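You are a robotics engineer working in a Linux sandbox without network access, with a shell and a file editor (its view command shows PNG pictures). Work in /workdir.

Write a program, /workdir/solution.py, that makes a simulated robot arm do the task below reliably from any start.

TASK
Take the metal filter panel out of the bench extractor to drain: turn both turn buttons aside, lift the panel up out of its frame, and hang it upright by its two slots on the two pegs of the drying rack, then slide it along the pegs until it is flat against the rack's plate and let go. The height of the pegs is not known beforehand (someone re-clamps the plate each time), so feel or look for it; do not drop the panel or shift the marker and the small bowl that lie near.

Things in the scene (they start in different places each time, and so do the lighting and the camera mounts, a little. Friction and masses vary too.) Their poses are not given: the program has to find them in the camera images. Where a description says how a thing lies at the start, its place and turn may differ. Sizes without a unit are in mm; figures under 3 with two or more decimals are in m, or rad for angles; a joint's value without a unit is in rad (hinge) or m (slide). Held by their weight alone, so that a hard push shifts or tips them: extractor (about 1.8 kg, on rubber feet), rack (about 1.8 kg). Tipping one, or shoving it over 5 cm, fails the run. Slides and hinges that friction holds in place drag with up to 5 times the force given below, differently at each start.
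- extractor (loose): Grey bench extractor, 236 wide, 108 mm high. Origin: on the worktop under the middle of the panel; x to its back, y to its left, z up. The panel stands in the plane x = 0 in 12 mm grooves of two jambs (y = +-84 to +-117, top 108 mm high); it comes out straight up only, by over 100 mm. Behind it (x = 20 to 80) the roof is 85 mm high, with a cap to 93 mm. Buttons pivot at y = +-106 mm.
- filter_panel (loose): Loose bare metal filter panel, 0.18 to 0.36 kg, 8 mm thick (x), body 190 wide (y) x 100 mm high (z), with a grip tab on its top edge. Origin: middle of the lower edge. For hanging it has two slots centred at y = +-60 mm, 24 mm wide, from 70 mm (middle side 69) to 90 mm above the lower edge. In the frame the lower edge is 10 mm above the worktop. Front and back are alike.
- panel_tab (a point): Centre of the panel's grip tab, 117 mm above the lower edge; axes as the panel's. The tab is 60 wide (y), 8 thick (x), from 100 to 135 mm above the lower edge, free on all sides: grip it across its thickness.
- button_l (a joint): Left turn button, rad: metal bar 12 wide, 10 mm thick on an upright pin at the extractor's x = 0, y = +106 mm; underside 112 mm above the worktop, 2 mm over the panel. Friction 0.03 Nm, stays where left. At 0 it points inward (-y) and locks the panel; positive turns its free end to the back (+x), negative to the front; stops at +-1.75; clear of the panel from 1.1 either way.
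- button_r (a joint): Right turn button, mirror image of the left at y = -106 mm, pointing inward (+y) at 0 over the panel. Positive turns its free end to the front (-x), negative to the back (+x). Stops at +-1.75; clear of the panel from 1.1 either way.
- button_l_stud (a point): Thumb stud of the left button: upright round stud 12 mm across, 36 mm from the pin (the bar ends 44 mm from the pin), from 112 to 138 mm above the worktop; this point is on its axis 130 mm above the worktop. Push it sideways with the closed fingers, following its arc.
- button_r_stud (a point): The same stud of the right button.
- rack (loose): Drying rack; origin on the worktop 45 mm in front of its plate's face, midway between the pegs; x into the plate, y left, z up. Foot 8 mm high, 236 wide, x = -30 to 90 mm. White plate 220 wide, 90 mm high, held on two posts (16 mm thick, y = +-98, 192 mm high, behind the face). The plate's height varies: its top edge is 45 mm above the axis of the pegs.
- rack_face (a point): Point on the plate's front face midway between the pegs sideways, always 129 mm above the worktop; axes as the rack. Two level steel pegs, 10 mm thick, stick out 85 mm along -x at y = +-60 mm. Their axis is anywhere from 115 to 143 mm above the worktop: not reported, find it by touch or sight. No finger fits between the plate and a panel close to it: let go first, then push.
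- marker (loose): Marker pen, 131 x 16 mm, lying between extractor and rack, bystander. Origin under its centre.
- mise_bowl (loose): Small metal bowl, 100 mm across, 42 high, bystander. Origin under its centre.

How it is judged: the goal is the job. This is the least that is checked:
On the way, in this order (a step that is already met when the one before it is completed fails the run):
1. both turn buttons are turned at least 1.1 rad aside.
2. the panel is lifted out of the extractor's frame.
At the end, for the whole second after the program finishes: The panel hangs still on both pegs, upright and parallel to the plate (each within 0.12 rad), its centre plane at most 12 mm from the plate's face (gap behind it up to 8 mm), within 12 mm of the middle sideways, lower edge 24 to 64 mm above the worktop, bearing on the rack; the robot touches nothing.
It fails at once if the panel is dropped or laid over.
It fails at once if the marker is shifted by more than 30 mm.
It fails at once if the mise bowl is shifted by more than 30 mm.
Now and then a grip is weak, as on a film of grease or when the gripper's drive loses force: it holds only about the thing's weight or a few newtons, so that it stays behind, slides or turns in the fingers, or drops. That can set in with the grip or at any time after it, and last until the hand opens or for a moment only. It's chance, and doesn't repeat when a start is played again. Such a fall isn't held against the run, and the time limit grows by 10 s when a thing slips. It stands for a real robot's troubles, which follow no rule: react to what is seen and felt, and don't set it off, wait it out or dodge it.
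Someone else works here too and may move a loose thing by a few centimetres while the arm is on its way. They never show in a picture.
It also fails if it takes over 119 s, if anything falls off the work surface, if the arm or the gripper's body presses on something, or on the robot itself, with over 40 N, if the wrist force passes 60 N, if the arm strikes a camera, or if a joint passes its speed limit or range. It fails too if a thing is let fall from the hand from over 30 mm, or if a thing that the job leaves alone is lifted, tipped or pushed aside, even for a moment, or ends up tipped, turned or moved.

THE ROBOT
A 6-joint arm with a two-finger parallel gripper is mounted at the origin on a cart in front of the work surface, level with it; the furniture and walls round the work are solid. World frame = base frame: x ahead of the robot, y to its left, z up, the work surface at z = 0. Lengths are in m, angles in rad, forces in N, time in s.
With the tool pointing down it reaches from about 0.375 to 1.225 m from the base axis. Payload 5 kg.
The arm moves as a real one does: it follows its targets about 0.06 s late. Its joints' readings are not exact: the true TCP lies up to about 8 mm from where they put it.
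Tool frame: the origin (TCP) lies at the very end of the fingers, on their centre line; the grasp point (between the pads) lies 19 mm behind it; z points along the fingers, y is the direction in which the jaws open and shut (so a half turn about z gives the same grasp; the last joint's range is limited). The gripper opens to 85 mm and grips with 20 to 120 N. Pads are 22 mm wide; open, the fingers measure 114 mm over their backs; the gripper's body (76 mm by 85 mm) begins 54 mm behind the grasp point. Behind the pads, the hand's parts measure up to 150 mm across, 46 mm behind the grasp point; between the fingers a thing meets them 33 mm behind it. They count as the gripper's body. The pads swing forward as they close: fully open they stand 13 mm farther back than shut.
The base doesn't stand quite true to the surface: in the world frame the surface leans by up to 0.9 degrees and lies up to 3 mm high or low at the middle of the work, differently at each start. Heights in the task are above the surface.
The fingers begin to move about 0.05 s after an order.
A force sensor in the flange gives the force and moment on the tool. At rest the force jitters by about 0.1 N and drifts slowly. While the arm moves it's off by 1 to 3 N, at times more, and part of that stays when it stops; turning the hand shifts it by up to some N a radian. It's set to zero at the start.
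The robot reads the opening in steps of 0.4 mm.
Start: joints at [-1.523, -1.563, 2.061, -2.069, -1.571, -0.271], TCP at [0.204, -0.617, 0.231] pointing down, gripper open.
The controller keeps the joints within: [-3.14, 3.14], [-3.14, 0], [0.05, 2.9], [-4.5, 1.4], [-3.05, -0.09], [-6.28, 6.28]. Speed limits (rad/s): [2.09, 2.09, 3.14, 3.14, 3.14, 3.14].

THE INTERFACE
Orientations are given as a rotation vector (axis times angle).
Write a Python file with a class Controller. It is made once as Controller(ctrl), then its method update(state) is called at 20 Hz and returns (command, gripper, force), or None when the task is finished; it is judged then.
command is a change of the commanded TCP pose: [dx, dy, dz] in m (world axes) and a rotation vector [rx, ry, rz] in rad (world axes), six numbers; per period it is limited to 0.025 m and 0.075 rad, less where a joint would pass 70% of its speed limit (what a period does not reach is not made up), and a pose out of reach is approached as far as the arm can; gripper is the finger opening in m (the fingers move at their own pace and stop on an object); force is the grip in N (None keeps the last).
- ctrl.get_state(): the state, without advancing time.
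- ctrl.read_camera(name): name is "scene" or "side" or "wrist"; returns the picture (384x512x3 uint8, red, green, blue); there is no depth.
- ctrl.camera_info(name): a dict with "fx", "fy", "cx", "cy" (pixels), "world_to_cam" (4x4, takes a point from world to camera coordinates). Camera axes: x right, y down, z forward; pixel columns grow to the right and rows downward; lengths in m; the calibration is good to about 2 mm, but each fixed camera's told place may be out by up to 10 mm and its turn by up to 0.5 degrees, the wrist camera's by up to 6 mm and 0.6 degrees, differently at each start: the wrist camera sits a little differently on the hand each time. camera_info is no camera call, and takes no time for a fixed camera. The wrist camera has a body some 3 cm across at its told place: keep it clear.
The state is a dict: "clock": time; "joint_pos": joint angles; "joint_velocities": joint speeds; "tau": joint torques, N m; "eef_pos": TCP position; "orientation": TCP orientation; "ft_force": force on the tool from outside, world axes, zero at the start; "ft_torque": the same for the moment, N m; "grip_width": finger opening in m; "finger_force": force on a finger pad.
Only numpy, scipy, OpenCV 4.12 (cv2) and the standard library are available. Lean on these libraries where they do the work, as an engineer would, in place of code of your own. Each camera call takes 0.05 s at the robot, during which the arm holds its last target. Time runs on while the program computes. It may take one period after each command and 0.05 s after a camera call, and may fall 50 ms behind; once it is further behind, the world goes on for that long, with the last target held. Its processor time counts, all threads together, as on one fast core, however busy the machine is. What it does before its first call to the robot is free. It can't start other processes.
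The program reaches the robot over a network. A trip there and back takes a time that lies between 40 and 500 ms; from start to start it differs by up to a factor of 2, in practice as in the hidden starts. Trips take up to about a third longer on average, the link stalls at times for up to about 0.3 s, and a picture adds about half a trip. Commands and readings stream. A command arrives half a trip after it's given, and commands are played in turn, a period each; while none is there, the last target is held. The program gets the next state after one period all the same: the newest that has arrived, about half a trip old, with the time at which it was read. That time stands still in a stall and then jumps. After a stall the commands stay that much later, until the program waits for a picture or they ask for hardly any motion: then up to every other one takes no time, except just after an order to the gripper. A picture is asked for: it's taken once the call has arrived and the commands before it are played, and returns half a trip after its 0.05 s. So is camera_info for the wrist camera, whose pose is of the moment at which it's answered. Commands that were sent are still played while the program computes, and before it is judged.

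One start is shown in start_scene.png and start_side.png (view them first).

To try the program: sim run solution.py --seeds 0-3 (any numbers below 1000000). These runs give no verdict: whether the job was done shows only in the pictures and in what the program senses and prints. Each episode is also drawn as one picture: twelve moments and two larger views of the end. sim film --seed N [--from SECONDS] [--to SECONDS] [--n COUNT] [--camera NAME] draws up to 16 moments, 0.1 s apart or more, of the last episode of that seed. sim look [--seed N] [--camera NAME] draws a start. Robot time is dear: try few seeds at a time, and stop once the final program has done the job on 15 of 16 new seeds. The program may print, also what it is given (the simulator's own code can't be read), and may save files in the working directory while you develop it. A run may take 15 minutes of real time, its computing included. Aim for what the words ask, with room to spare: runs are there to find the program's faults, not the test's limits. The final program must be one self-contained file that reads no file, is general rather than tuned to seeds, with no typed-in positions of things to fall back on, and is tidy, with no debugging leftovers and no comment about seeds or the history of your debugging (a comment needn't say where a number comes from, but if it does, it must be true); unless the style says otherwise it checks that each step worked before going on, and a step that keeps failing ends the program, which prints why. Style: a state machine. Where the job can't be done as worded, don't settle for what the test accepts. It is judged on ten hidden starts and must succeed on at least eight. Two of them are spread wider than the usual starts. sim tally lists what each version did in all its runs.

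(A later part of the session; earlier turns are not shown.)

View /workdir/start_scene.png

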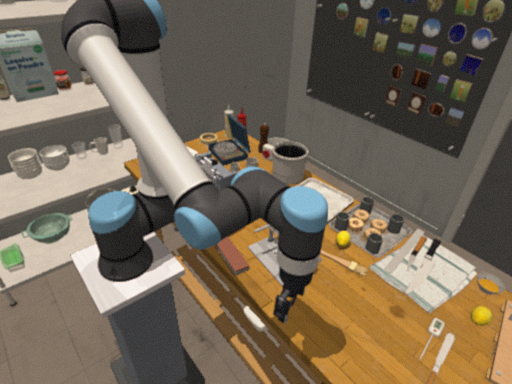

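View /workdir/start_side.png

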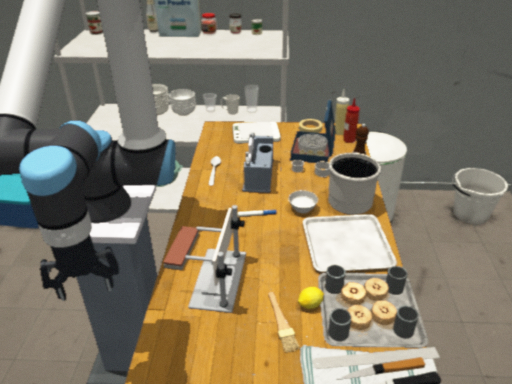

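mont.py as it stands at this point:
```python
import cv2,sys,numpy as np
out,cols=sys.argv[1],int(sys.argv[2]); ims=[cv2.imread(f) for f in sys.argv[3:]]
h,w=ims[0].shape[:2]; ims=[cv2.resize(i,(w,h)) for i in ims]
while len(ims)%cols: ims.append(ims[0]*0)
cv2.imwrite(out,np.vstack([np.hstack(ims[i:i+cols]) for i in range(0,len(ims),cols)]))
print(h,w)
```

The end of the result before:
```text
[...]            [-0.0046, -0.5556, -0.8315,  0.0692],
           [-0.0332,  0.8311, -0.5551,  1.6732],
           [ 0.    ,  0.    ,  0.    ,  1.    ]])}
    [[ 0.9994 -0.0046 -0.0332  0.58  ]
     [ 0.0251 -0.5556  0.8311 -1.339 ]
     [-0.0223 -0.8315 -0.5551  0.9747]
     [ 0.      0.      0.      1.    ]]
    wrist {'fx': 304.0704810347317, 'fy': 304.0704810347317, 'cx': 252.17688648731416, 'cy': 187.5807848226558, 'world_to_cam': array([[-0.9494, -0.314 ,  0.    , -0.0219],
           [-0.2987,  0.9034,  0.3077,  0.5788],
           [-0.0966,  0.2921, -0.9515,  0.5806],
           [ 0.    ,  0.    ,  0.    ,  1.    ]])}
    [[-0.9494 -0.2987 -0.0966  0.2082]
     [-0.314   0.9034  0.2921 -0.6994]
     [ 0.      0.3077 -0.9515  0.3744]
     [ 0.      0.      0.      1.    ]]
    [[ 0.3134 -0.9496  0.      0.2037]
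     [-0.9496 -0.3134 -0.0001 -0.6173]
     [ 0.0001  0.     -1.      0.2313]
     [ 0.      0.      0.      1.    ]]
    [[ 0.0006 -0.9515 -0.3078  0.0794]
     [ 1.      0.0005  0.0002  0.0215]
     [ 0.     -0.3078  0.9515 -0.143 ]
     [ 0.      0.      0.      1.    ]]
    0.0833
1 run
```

```bash
cd /workdir; mkdir -p d; cat > p1.py <<'E'
import numpy as np,pickle,time
from scipy.spatial.transform import Rotation as R
np.set_printoptions(precision=4,suppress=True)
def down(yaw,tilt=0): return R.from_euler('z',yaw)*R.from_euler('x',np.pi)*R.from_euler('y',-tilt)
class Controller:
    def __init__(s,c):
        s.c=c;s.st=c.get_state();s.p=s.st['eef_pos'].copy();s.r=R.from_rotvec(s.st['orientation']);s.g=s.run();s.D=[];s.L=[]
    def update(s,st):
        s.st=st;s.L.append((st,s.p.copy()));return next(s.g,None)
    def move(s,p,r,g=0.085):
        d=np.array(p)-s.p;w=(r*s.r.inv()).as_rotvec()
        n=int(max(np.linalg.norm(d)/0.3,np.linalg.norm(w)/0.9,0.5)*20)
        u=np.diff((1-np.cos(np.linspace(0,np.pi,n+1)))/2)
        for k in u:
            s.p=s.p+d*k
            yield np.r_[d*k,w*k],g,40
        s.r=r
        for i in range(6): yield np.zeros(6),g,40
    def snap(s,n='wrist'):
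        t=s.c.get_state()['clock']
        im=s.c.read_camera(n);s1=s.c.get_state();i=s.c.camera_info(n);st=s.c.get_state()
        E=np.eye(4);E[:3,:3]=R.from_rotvec(st['orientation']).as_matrix();E[:3,3]=st['eef_pos']
        H=np.linalg.inv(i['world_to_cam']@E)
        print(n,t,s1['clock'],st['clock'],s1['eef_pos']-s.p,st['eef_pos']-s.p,H[:3,3],R.from_matrix(H[:3,:3]).as_rotvec(),st['ft_force'],st['joint_pos'],st['grip_width'])
        s.D.append(dict(n=n,im=im,info=i,E=E,st=st))
    def run(s):
        yield from s.move([0.3,-0.5,0.42],down(-1.7))
        yield from s.move([0.45,0,0.45],down(-np.pi));s.snap();s.snap('side');s.snap('scene')
        for y in (0.22,-0.22):
            yield from s.move([0.44,y,0.25],down(-np.pi,0.3));s.snap()
            yield from s.move([0.56,y,0.28],down(-np.pi,-0.1));s.snap()
            yield from s.move([0.5,y,0.26],down(-np.pi/2),0);s.snap()
            yield from s.move([0.44,y-0.1,0.26],down(-np.pi*.75,0.3));s.snap()
            yield from s.move([0.44,y+0.1,0.26],down(-np.pi*1.25,0.3));s.snap()
            yield from s.move([0.5,y,0.26],down(-np.pi*1.5),0.03);s.snap()
        pickle.dump((s.D,s.L),open('d/p1_%d.pk'%(s.D[1]['info']['fx']*1000),'wb'));print(s.D[1]['info']['fx'])
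E
sim run p1.py --seeds 0-1; ls d
```

```text
seed 0: ran (28.74 s)
  peaks (forces smoothed over 0.04 s; joint_speed as a share of its limit): {'wrist_N': 4.92, 'joint_speed': 0.69}
  printed:
    wrist 3.025 3.325 3.475 [-0.0007 -0.0026 -0.0001] [-0.0007 -0.0026 -0.0001] [ 0.0794  0.0215 -0.143 ] [-0.2456 -0.2454  1.5562] [  6.0975 -12.0941   0.086 ] [-0.4035 -2.039   2.0184 -1.5502 -1.5708  2.7307] 0.084896
    side 3.475 3.7583 3.7583 [-0.0007 -0.0026 -0.0002] [-0.0007 -0.0026 -0.0002] [-0.1207 -1.3373 -0.5249] [0.0438 1.4786 2.7658] [  5.8718 -12.0771  -0.0724] [-0.4035 -2.039   2.0184 -1.5502 -1.5708  2.7307] 0.084896
    scene 3.7583 4.0417 4.0417 [-0.0007 -0.0026 -0.0001] [-0.0007 -0.0026 -0.0001] [ 0.6534 -0.9753 -0.5073] [ 0.3678 -1.1486 -2.2068] [  6.086  -11.918   -0.0001] [-0.4035 -2.039   2.0184 -1.5502 -1.5708  2.7307] 0.084896
    wrist 5.2917 5.575 5.7417 [-0.0007 -0.0026 -0.0002] [-0.0007 -0.0026 -0.0001] [ 0.0794  0.0215 -0.143 ] [-0.2456 -0.2454  1.5562] [  5.5845 -12.0352   2.3616] [ 0.1187 -1.9946  2.4442 -2.3184 -1.6058  3.2475] 0.084896
    wrist 6.5417 6.8333 6.9833 [-0.0007 -0.0026 -0.0002] [-0.0007 -0.0026 -0.0001] [ 0.0794  0.0215 -0.143 ] [-0.2456 -0.2454  1.5563] [  5.231  -11.6696  -0.6683] [ 0.0729 -1.6478  2.0279 -1.8512 -1.5635  3.2066] 0.084896
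    wrist 8.9833 9.2833 9.4417 [-0.0007 -0.0026 -0.0001] [-0.0007 -0.0026 -0.0001] [ 0.0794  0.0215 -0.143 ] [-0.2456 -0.2454  1.5562] [ 2.3291 -0.6788  0.476 ] [ 0.0854 -1.778   2.1947 -1.9875 -1.5708  1.6488] 0.0
    wrist 10.6417 10.925 11.1 [-0.0007 -0.0026 -0.0002] [-0.0007 -0.0026 -0.0002] [ 0.0794  0.0215 -0.143 ] [-0.2456 -0.2455  1.5562] [ 6.3007 -5.7362  2.5005] [-0.3228 -2.1164  2.4455 -2.0371 -1.3032  2.0444] 0.084896
    wrist 13.1 13.3917 13.5667 [-0.0007 -0.0026 -0.0002] [-0.0007 -0.0026 -0.0002] [ 0.0794  0.0215 -0.143 ] [-0.2456 -0.2454  1.5562] [  0.5052 -16.1933   2.198 ] [ 0.4532 -1.7736  2.2398 -2.1375 -1.8539  4.3584] 0.084896
    wrist 14.7667 15.075 15.225 [-0.0007 -0.0026 -0.0002] [-0.0007 -0.0026 -0.0002] [ 0.0794  0.0215 -0.143 ] [-0.2456 -0.2455  1.5562] [ -5.6754 -14.8522   0.0192] [ 0.0854 -1.778   2.1947 -1.9875 -1.5708  4.7903] 0.029941
    wrist 17.275 17.6 17.75 [0.0013 0.0106 0.0002] [0.0013 0.0106 0.0001] [ 0.0794  0.0215 -0.143 ] [-0.2456 -0.2455  1.5562] [  5.2493 -12.2069   1.83  ] [-0.9596 -2.022   2.4287 -2.1536 -1.3365  2.2435] 0.084896
    wrist 18.5583 18.8417 19.0 [0.0013 0.0106 0.0001] [0.0013 0.0106 0.0001] [ 0.0794  0.0215 -0.143 ] [-0.2456 -0.2455  1.5562] [  5.104  -12.5014  -0.5962] [-0.6176 -1.6456  2.0293 -1.8701 -1.6385  2.5663] 0.084896
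    wrist 21.0083 21.3 21.4583 [0.0013 0.0106 0.0001] [0.0013 0.0106 0.0001] [ 0.0794  0.0215 -0.143 ] [-0.2456 -0.2455  1.5563] [ 2.7352 -0.6786 -0.3507] [-0.7206 -1.7848  2.2016 -1.9976 -1.5726  0.8899] 0.0
    wrist 22.6583 22.9583 23.1167 [0.0013 0.0106 0.0002] [0.0013 0.0106 0.0001] [ 0.0794  0.0215 -0.143 ] [-0.2456 -0.2455  1.5562] [ 6.6756 -5.9902  1.8853] [-1.1019 -1.8063  2.2187 -1.8961 -1.2916  1.2828] 0.084896
    wrist 25.1167 25.4167 25.5667 [0.0013 0.0106 0.0001] [0.0013 0.0106 0.0002] [ 0.0794  0.0215 -0.143 ] [-0.2456 -0.2455  1.5562] [  0.4798 -16.4893   1.5725] [-0.5938 -2.0824  2.4619 -2.2361 -1.6319  3.3652] 0.084896
    wrist 26.7667 27.2083 27.3667 [0.0013 0.0106 0.0002] [0.0013 0.0106 0.0001] [ 0.0794  0.0215 -0.143 ] [-0.2456 -0.2455  1.5562] [ -5.8538 -15.0398  -0.2442] [-0.7226 -1.7767  2.1908 -1.9749 -1.5691  4.0296] 0.029941
    479.3179509153
seed 1: ran (28.53 s)
  peaks (forces smoothed over 0.04 s; joint_speed as a share of its limit): {'wrist_N': 4.98, 'joint_speed': 0.69}
  printed:
    wrist 3.0167 3.3167 3.475 [-0.0007 -0.0026 -0.0002] [-0.0007 -0.0026 -0.0002] [ 0.0794  0.0215 -0.143 ] [-0.2456 -0.2455  1.5562] [-8.5548  2.5116 -0.1402] [-0.4035 -2.039   2.0184 -1.5502 -1.5708  2.7307] 0.084896
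    side 3.475 3.75 3.75 [-0.0007 -0.0026 -0.0002] [-0.0007 -0.0026 -0.0002] [-0.1507 -1.324  -0.5569] [0.057  1.4193 2.7803] [-8.6304  2.6282 -0.1317] [-0.4035 -2.039   2.0184 -1.5502 -1.5708  2.7307] 0.084896
    scene 3.75 4.0333 4.0333 [-0.0007 -0.0026 -0.0002] [-0.0007 -0.0026 -0.0002] [ 0.6236 -0.9471 -0.5207] [ 0.3852 -1.1353 -2.2304] [-8.7854  2.2789 -0.0388] [-0.4035 -2.039   2.0184 -1.5502 -1.5708  2.7307] 0.084896
    wrist 5.2833 5.5833 5.7333 [-0.0007 -0.0026 -0.0002] [-0.0007 -0.0026 -0.0002] [ 0.0794  0.0215 -0.143 ] [-0.2456 -0.2454  1.5562] [-9.4674  2.7281 -1.5147] [ 0.1187 -1.9947  2.4442 -2.3184 -1.6058  3.2475] 0.084896
    wrist 6.5333 6.825 6.9833 [-0.0007 -0.0026 -0.0002] [-0.0007 -0.0026 -0.0002] [ 0.0794  0.0215 -0.143 ] [-0.2456 -0.2455  1.5562] [-7.8803  2.8537  0.156 ] [ 0.0729 -1.6478  2.0279 -1.8512 -1.5635  3.2066] 0.084896
    wrist 8.975 9.275 9.4333 [-0.0007 -0.0026 -0.0002] [-0.0007 -0.0026 -0.0002] [ 0.0794  0.0215 -0.143 ] [-0.2456 -0.2454  1.5562] [-1.1702 -0.5888  0.1551] [ 0.0854 -1.778   2.1947 -1.9875 -1.5708  1.6488] 0.0
    wrist 10.6333 10.925 11.0833 [-0.0007 -0.0026 -0.0002] [-0.0007 -0.0026 -0.0002] [ 0.0794  0.0215 -0.143 ] [-0.2456 -0.2455  1.5562] [-6.2912 -0.6422 -1.639 ] [-0.3228 -2.1164  2.4455 -2.0371 -1.3032  2.0444] 0.084896
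    wrist 13.0833 13.375 13.5333 [-0.0007 -0.0026 -0.0002] [-0.0007 -0.0026 -0.0001] [ 0.0794  0.0215 -0.143 ] [-0.2456 -0.2455  1.5562] [-8.8571  7.2898 -1.4101] [ 0.4532 -1.7737  2.2398 -2.1375 -1.8539  4.3584] 0.084896
    wrist 14.7333 15.025 15.1917 [-0.0007 -0.0026 -0.0002] [-0.0007 -0.0026 -0.0002] [ 0.0794  0.0215 -0.143 ] [-0.2456 -0.2455  1.5562] [-5.3028 10.0719 -0.0924] [ 0.0854 -1.778   2.1947 -1.9875 -1.5708  4.7904] 0.029941
    wrist 17.2333 17.5333 17.6833 [0.0013 0.0106 0.0002] [0.0013 0.0106 0.0001] [ 0.0794  0.0215 -0.143 ] [-0.2456 -0.2455  1.5562] [-9.7614  3.5793 -1.8274] [-0.9596 -2.022   2.4287 -2.1536 -1.3365  2.2435] 0.084896
    wrist 18.4833 18.775 18.9417 [0.0013 0.0106 0.0001] [0.0013 0.0106 0.0001] [ 0.0794  0.0215 -0.143 ] [-0.2456 -0.2455  1.5562] [-8.2546  2.8708  0.4098] [-0.6176 -1.6456  2.0293 -1.8701 -1.6385  2.5663] 0.084896
    wrist 20.9417 21.2333 21.3917 [0.0013 0.0106 0.0001] [0.0013 0.0106 0.0002] [ 0.0794  0.0215 -0.143 ] [-0.2456 -0.2455  1.5562] [-1.5183 -0.9017 -0.0502] [-0.7206 -1.7848  2.2016 -1.9976 -1.5725  0.8899] 0.0
    wrist 22.5917 22.875 23.025 [0.0013 0.0106 0.0001] [0.0013 0.0106 0.0001] [ 0.0794  0.0215 -0.143 ] [-0.2456 -0.2455  1.5562] [-6.6158 -0.7087 -1.3219] [-1.1019 -1.8063  2.2187 -1.8961 -1.2916  1.2828] 0.084896
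    wrist 25.0333 25.325 25.4833 [0.0013 0.0106 0.0002] [0.0013 0.0106 0.0002] [ 0.0794  0.0215 -0.143 ] [-0.2456 -0.2454  1.5562] [-8.5206  7.6491 -2.0168] [-0.5938 -2.0824  2.4619 -2.2361 -1.6319  3.3652] 0.084896
    wrist 26.6833 26.9917 27.1583 [0.0013 0.0106 0.0001] [0.0013 0.0106 0.0002] [ 0.0794  0.0215 -0.143 ] [-0.2456 -0.2455  1.5562] [-4.6779 10.1552 -0.1154] [-0.7226 -1.7767  2.1908 -1.9749 -1.5691  4.0296] 0.029941
    479.3179509153
seed 0 drawn, picture: /workdir/pics/film_3_0.png
seed 1 drawn, picture: /workdir/pics/film_3_1.png
2 run
p1_479317.pk
```

```bash
cd /workdir; cat > show.py <<'E'
import pickle,sys,cv2,numpy as np
D,L=pickle.load(open(sys.argv[1],'rb'))
for i,d in enumerate(D): cv2.imwrite('d/v%d.png'%i,d['im'][...,::-1])
E
python3 show.py d/p1_479317.pk; python3 mont.py m.png 3 d/v{0..8}.png;python3 mont.py m2.png 3 d/v{9..14}.png
```

View /workdir/m.png

View /workdir/m2.png

```text
384 512
384 512
```

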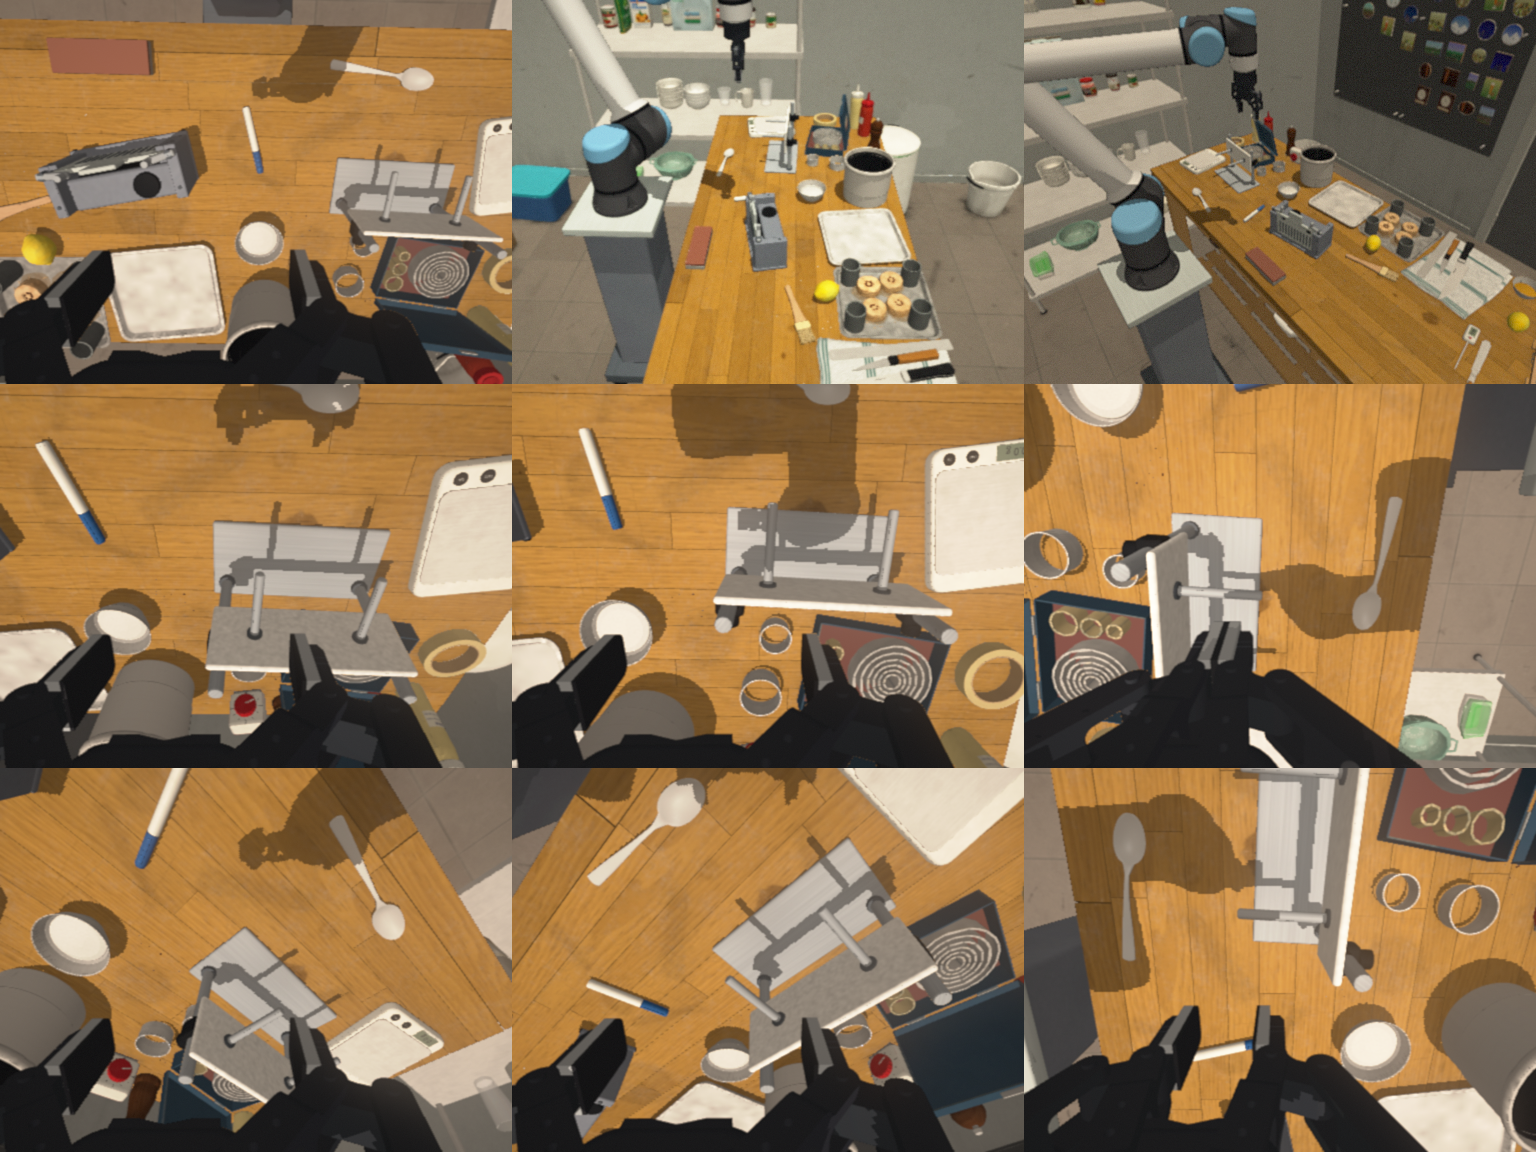

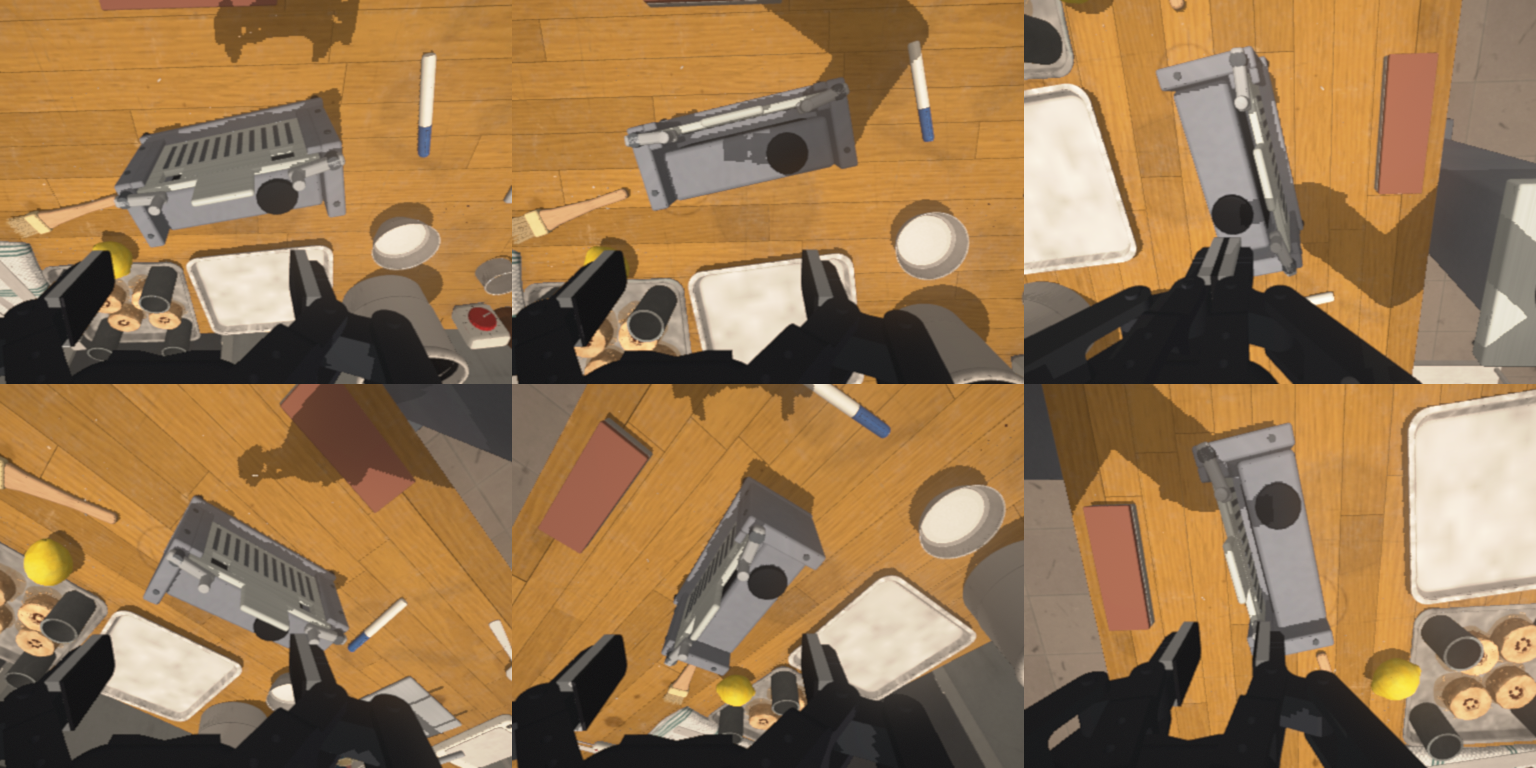

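```bash
cd /workdir; cat > crop.py <<'E'
import cv2,numpy as np
def crop(i,x,y,w=256,h=192,k=4):
    im=cv2.imread('d/v%d.png'%i)[y:y+h,x:x+w];return cv2.resize(im,None,fx=k,fy=k,interpolation=cv2.INTER_CUBIC)
cv2.imwrite('m.png',np.vstack([np.hstack([crop(9,100,70),crop(10,100,50)]),np.hstack([crop(12,110,90),crop(13,110,90)])]))
cv2.imwrite('m2.png',np.vstack([np.hstack([crop(3,180,125),crop(4,190,90)]),np.hstack([crop(5,50,100),crop(7,190,120)])]))
E
python3 crop.py
```

View /workdir/m.png

View /workdir/m2.png

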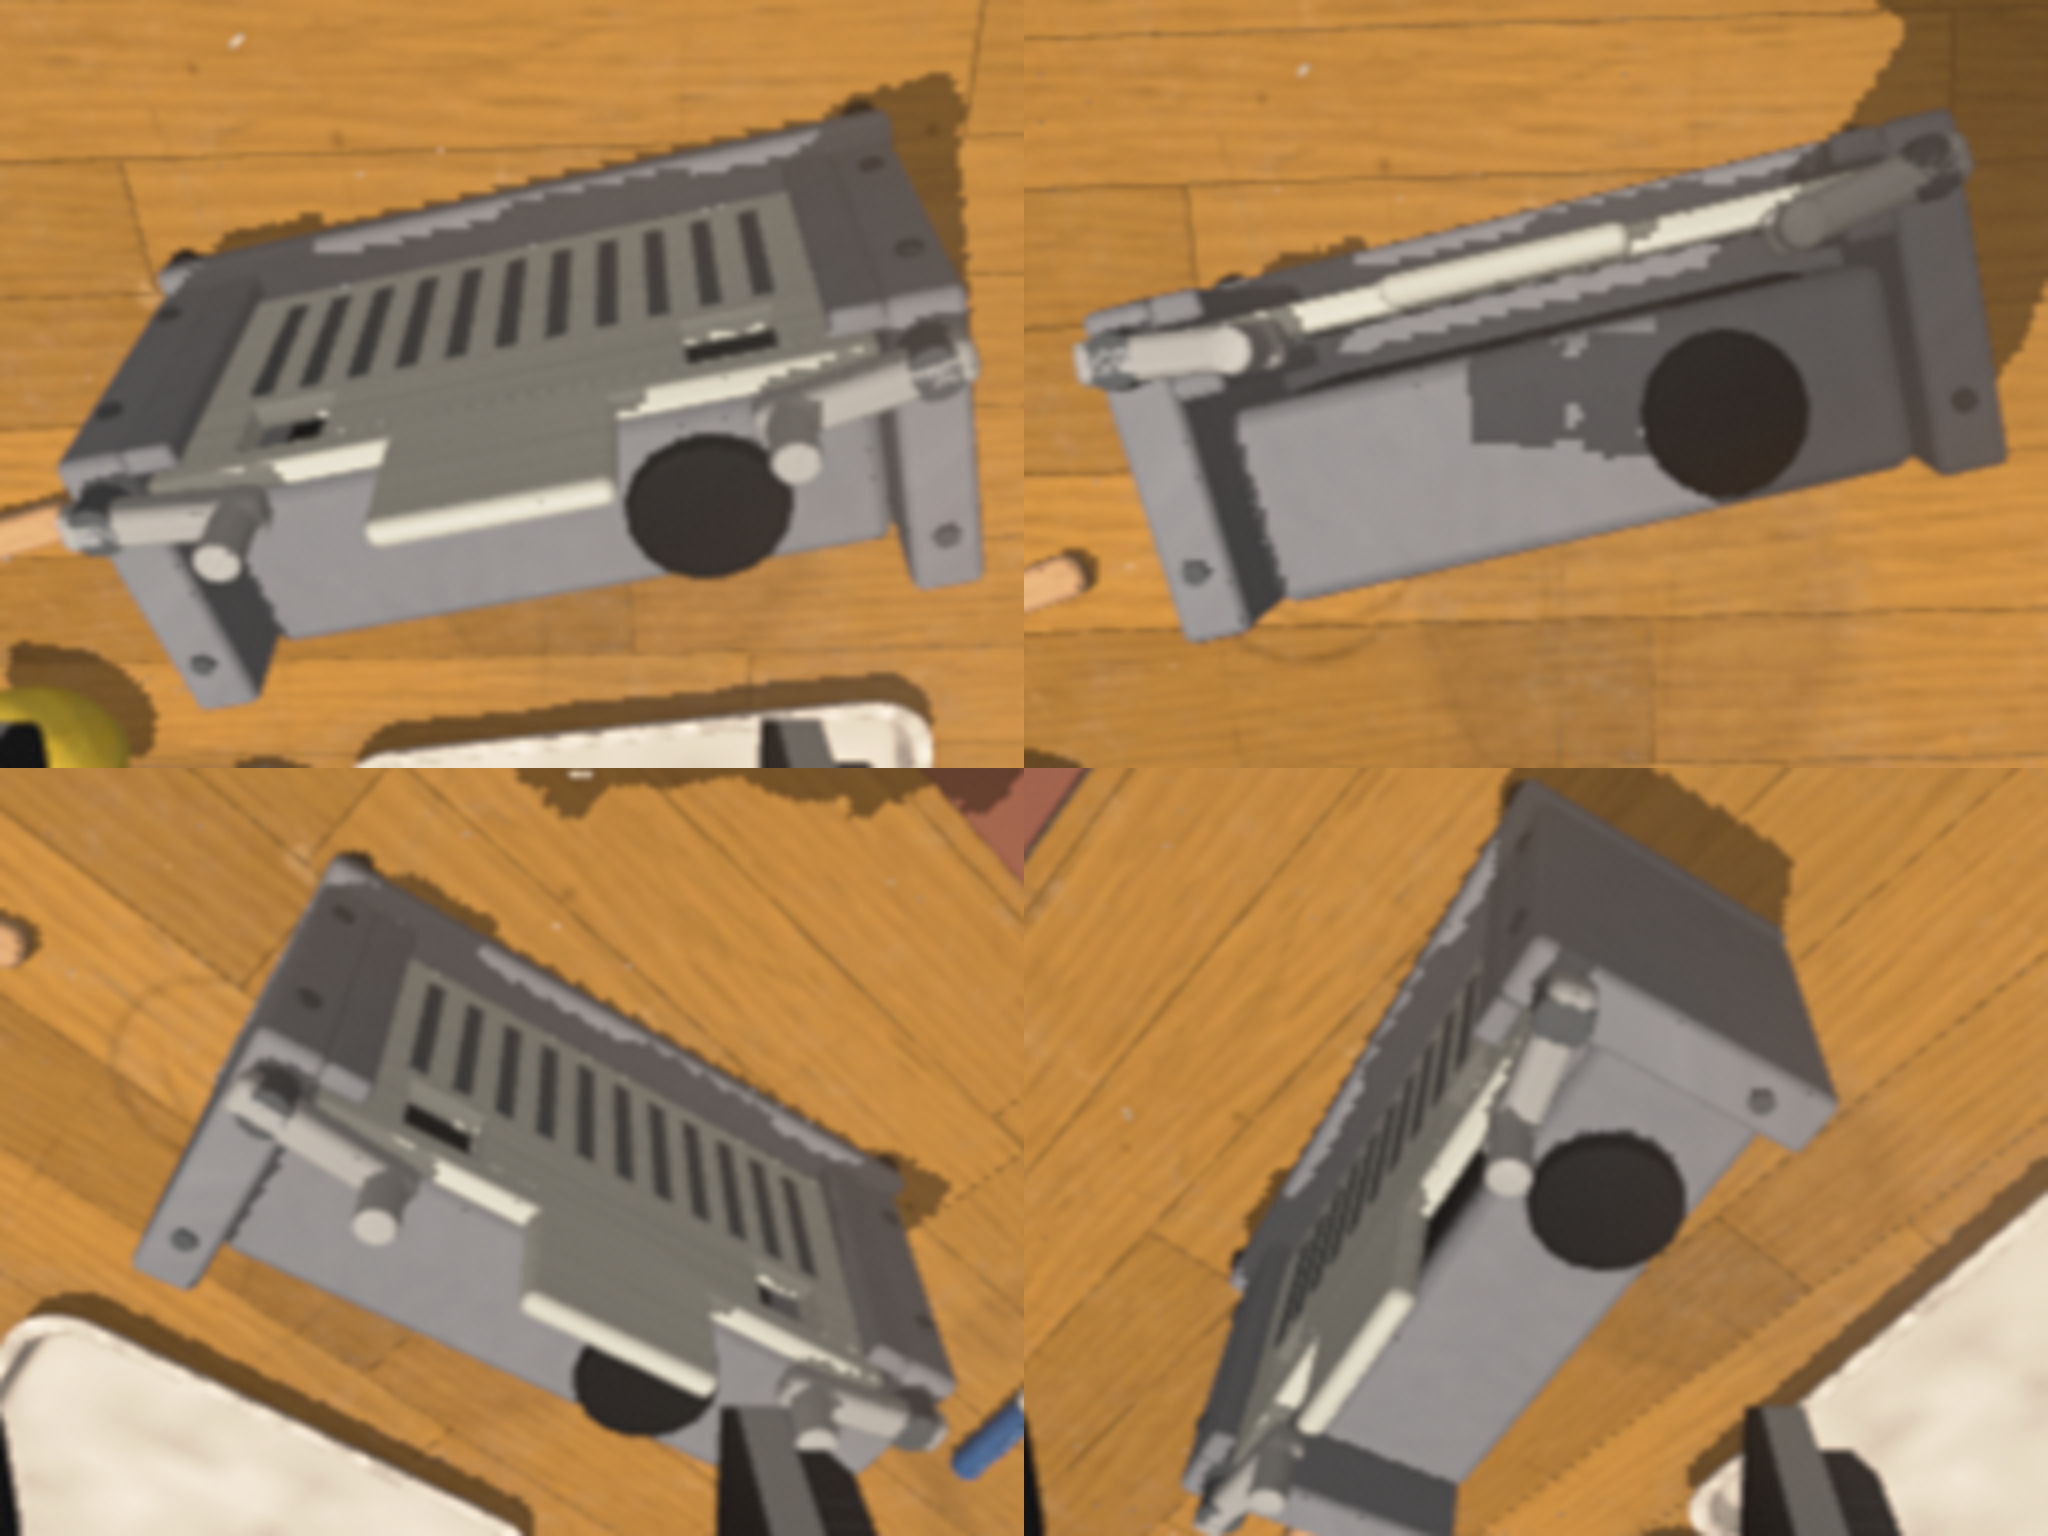

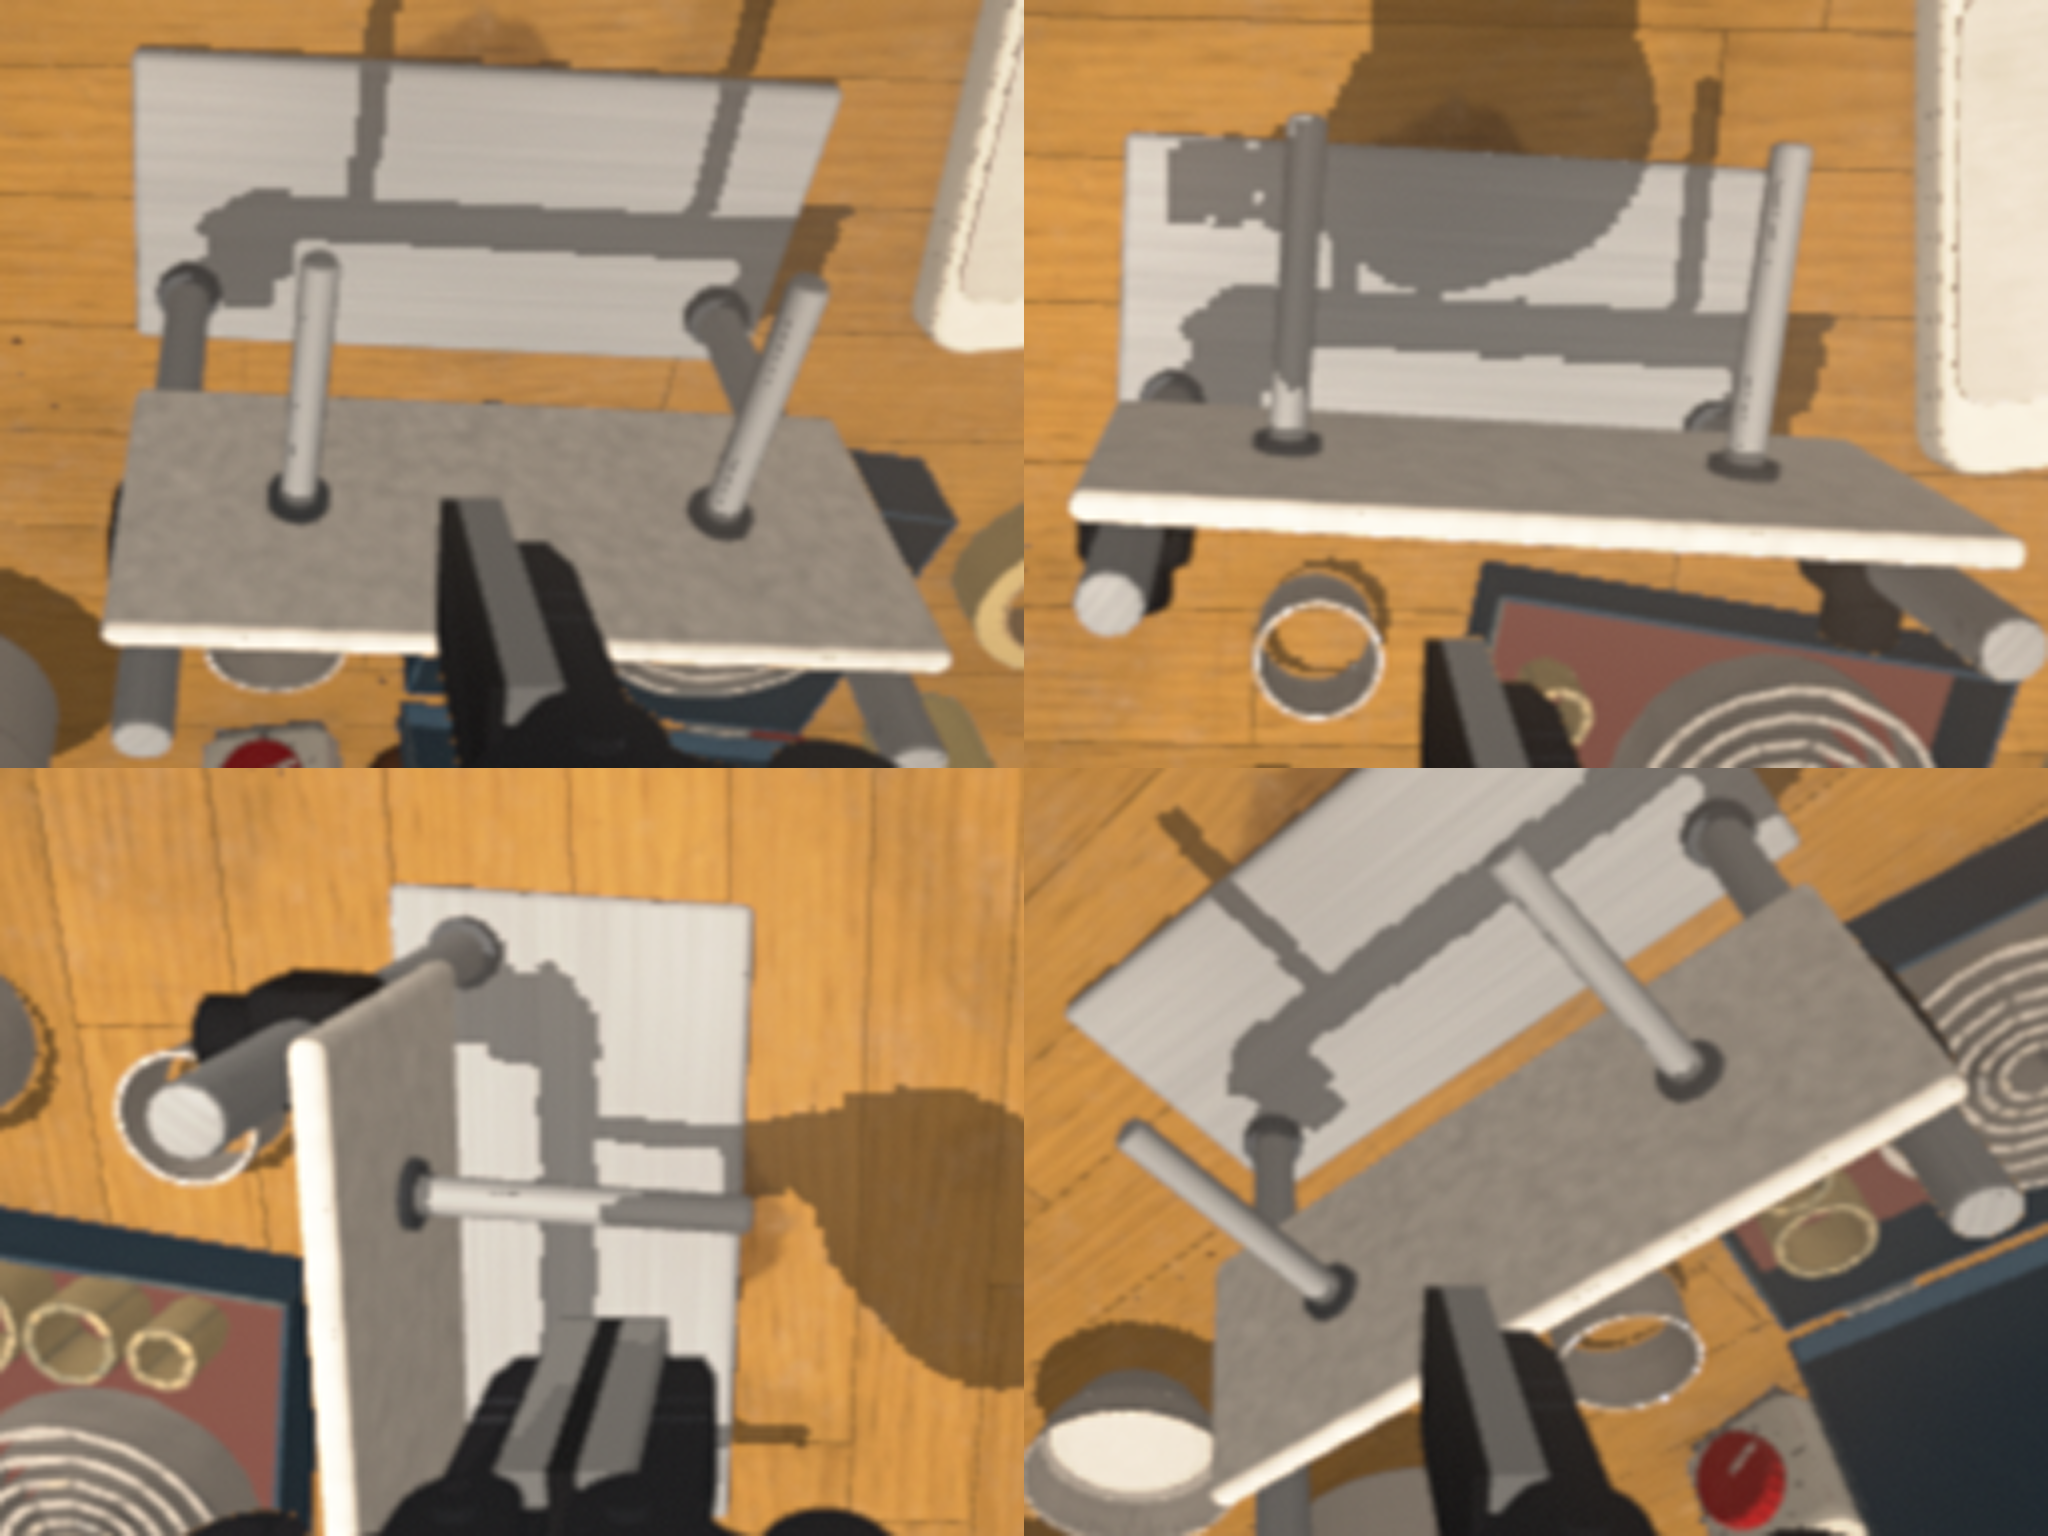

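```bash
cd /workdir; cp d/p1_479317.pk d/s1.pk; cat > tri.py <<'E'
import pickle,numpy as np
from scipy.optimize import least_squares
from scipy.spatial.transform import Rotation as R
np.set_printoptions(precision=1,suppress=True)
D,L=pickle.load(open('d/s1.pk','rb'))
off={9:(100,70),10:(100,50),12:(110,90),13:(110,90),3:(180,125),4:(190,90),5:(50,100),7:(190,120)}
P=dict(
studR={9:(217,563),12:(374,1226),13:(1269,1501),10:(1229,350)},
studL={9:(797,462),10:(1802,222),12:(817,1442),13:(1509,1177)},
cap={9:(709,511),10:(1725,414),13:(1607,1205)},
scR={9:(203,664),10:(1196,572),12:(184,1240)},scL={9:(947,535),10:(1964,400),13:(1761,1101)},
boR={9:(203,710),10:(1190,643),12:(132,1265)},biR={9:(258,699),10:(1247,628),12:(192,1290)},
boL={9:(981,578),10:(2007,460),13:(1838,1105)},biL={9:(920,588),10:(1943,475),13:(1800,1153)},
foR={9:(60,468),10:(1084,314),12:(252,1028)},foL={9:(964,287),10:(1948,108),13:(1540,936)},
jiR={9:(172,447),10:(1196,290),12:(372,1085)},
tabR={9:(368,535),10:(1385,296),12:(524,1298),13:(1305,1428)},tabL={9:(613,489),10:(1626,237),12:(714,1390),13:(1405,1293)},
s1t={9:(264,394),12:(421,1071)},s1b={9:(298,307),12:(436,985)},s2t={9:(763,293),12:(809,1275)},s2b={9:(747,211),12:(790,1178)},
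bfR={9:(160,272),12:(333,860)},bfL={9:(886,113),12:(902,1172),13:(1525,778)},
roofR={9:(285,638),10:(1290,601),13:(1458,1482)},
r_colR={3:(298,497),4:(1287,441),5:(413,1193),7:(1329,1290)},r_colL={3:(720,512),4:(1743,466),7:(1689,1070)},
r_tipR={3:(319,260),4:(1307,120),5:(750,1215),7:(1130,1132)},r_tipL={3:(811,285),4:(1792,148),7:(1508,858)},
r_postR={3:(141,740),4:(1109,604),5:(185,1122)},r_postL={4:(2012,650),7:(1987,1212)},
r_fR={3:(134,55),4:(1127,135),5:(752,908),7:(1068,1017)},r_fL={3:(840,94)},r_bR={3:(139,332),5:(391,886),7:(1290,1187)},
r_ptR={3:(103,634),4:(1071,505),5:(306,1042),7:(1215,1498)},r_ptL={3:(951,661),4:(2025,553),7:(1962,1085)},
r_pbR={3:(141,391),4:(1118,402),5:(452,962),7:(1217,1265)},r_pbL={3:(829,421),4:(1848,441),7:(1808,884)})
P={k:v for k,v in P.items() if len(v)>1}
i=D[0]['info'];H=np.linalg.inv(i['world_to_cam']@D[0]['E'])
def res(x):
    h=H.copy();h[:3,3]+=x[:3];h[:3,:3]=R.from_rotvec(x[3:6]).as_matrix()@h[:3,:3];r=[x[:3]/.004,x[3:6]/.006]
    for k,(n,o) in enumerate(P.items()):
        for v,uv in o.items():
            q=np.linalg.inv(D[v]['E']@h)@np.r_[x[6+3*k:9+3*k],1]
            u=np.array(off[v])+(np.array(uv)%[1024,768]+.5)/4-.5
            r.append(q[:2]/q[2]*i['fx']+[i['cx'],i['cy']]-u)
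    return np.concatenate(r)
x0=np.r_[np.zeros(6),np.concatenate([[.55,.25 if n[:2]=='r_' else -.25,.1] for n in P])]
s=least_squares(res,x0,loss='soft_l1',x_scale='jac');print(s.x[:6]*1000,np.std(s.fun))
X=dict(zip(P,s.x[6:].reshape(-1,3)*1000))
for a,b,o,f in(('scL','scR',(X['tabR']+X['tabL'])/2,0),('r_colL','r_colR',(X['r_colR']+X['r_colL'])/2,1)):
    y=X[a]-X[b];y/=np.linalg.norm(y);x=np.cross(y,[0,0,1]);x/=np.linalg.norm(x);M=np.array([x,y,np.cross(x,y)]);print(o,y*1000)
    for n in X:
        if (n[:2]=='r_')==f: print(n,M@(X[n]-o)+([45,0,o[2]] if f else [0,0,145]))
E
python3 tri.py; cat > crop2.py <<'E'
import cv2,numpy as np
def crop(i,x,y,w=340,h=160,k=5):
    im=cv2.imread('d/v%d.png'%i)[y:y+h,x:x+w];im=(255*(im/255)**.6).astype('uint8');return cv2.resize(im,None,fx=k,fy=k,interpolation=cv2.INTER_CUBIC)
cv2.imwrite('m.png',np.vstack([crop(7,20,224),crop(5,20,224)]))
E
python3 crop2.py
```

View /workdir/m.png

```text
[ 2.3  3.1  1.4 -0.7  1.3 -4.9] 0.4399797419017411
[ 487.3 -213.   139.6] [-190.5  981.7    3.3]
studR [  4.3 -70.3 138.6]
studL [  5.8  70.3 139.5]
cap [50.7 45.1 90.6]
scR [  58.9 -106.5  109.6]
scL [ 58.9 106.8 109.6]
boR [  78.3 -115.5  106.8]
biR [ 77.5 -97.7 107.5]
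boL [ 77.6 115.5 107.7]
biL [ 78.   98.4 107.7]
foR [ -13.5 -115.9  108.5]
foL [-13.9 115.9 109.6]
jiR [-13.5 -84.2 108.9]
tabR [  0.1 -29.2 144.6]
tabL [ -0.1  29.2 145.4]
s1t [ -5.5 -69.4  75.9]
s1b [ -6.6 -70.4  24.1]
s2t [-6.  71.1 78. ]
s2b [-7.4 72.  26. ]
bfR [ -20.4 -116.2    7.3]
bfL [-22.4 117.1   7.8]
roofR [ 76.7 -94.2  81.6]
[573.9 306.  121.2] [ 43.2 999.1  -4.7]
r_colR [ 45.  -60.  121.2]
r_colL [ 45.   60.  121.2]
r_tipR [-37.3 -59.7 122.9]
r_tipL [-36.5  60.5 123.3]
r_postR [ 67.  -97.8 183.4]
r_postL [ 66.8  97.9 184. ]
r_fR [ -29.9 -116.9    2.5]
r_bR [  89.4 -116.8   -3.8]
r_ptR [  51.1 -109.3  164.6]
r_ptL [ 50.6 108.8 165.3]
r_pbR [  46.5 -108.9   77.7]
r_pbL [ 47.2 108.5  78.4]
```

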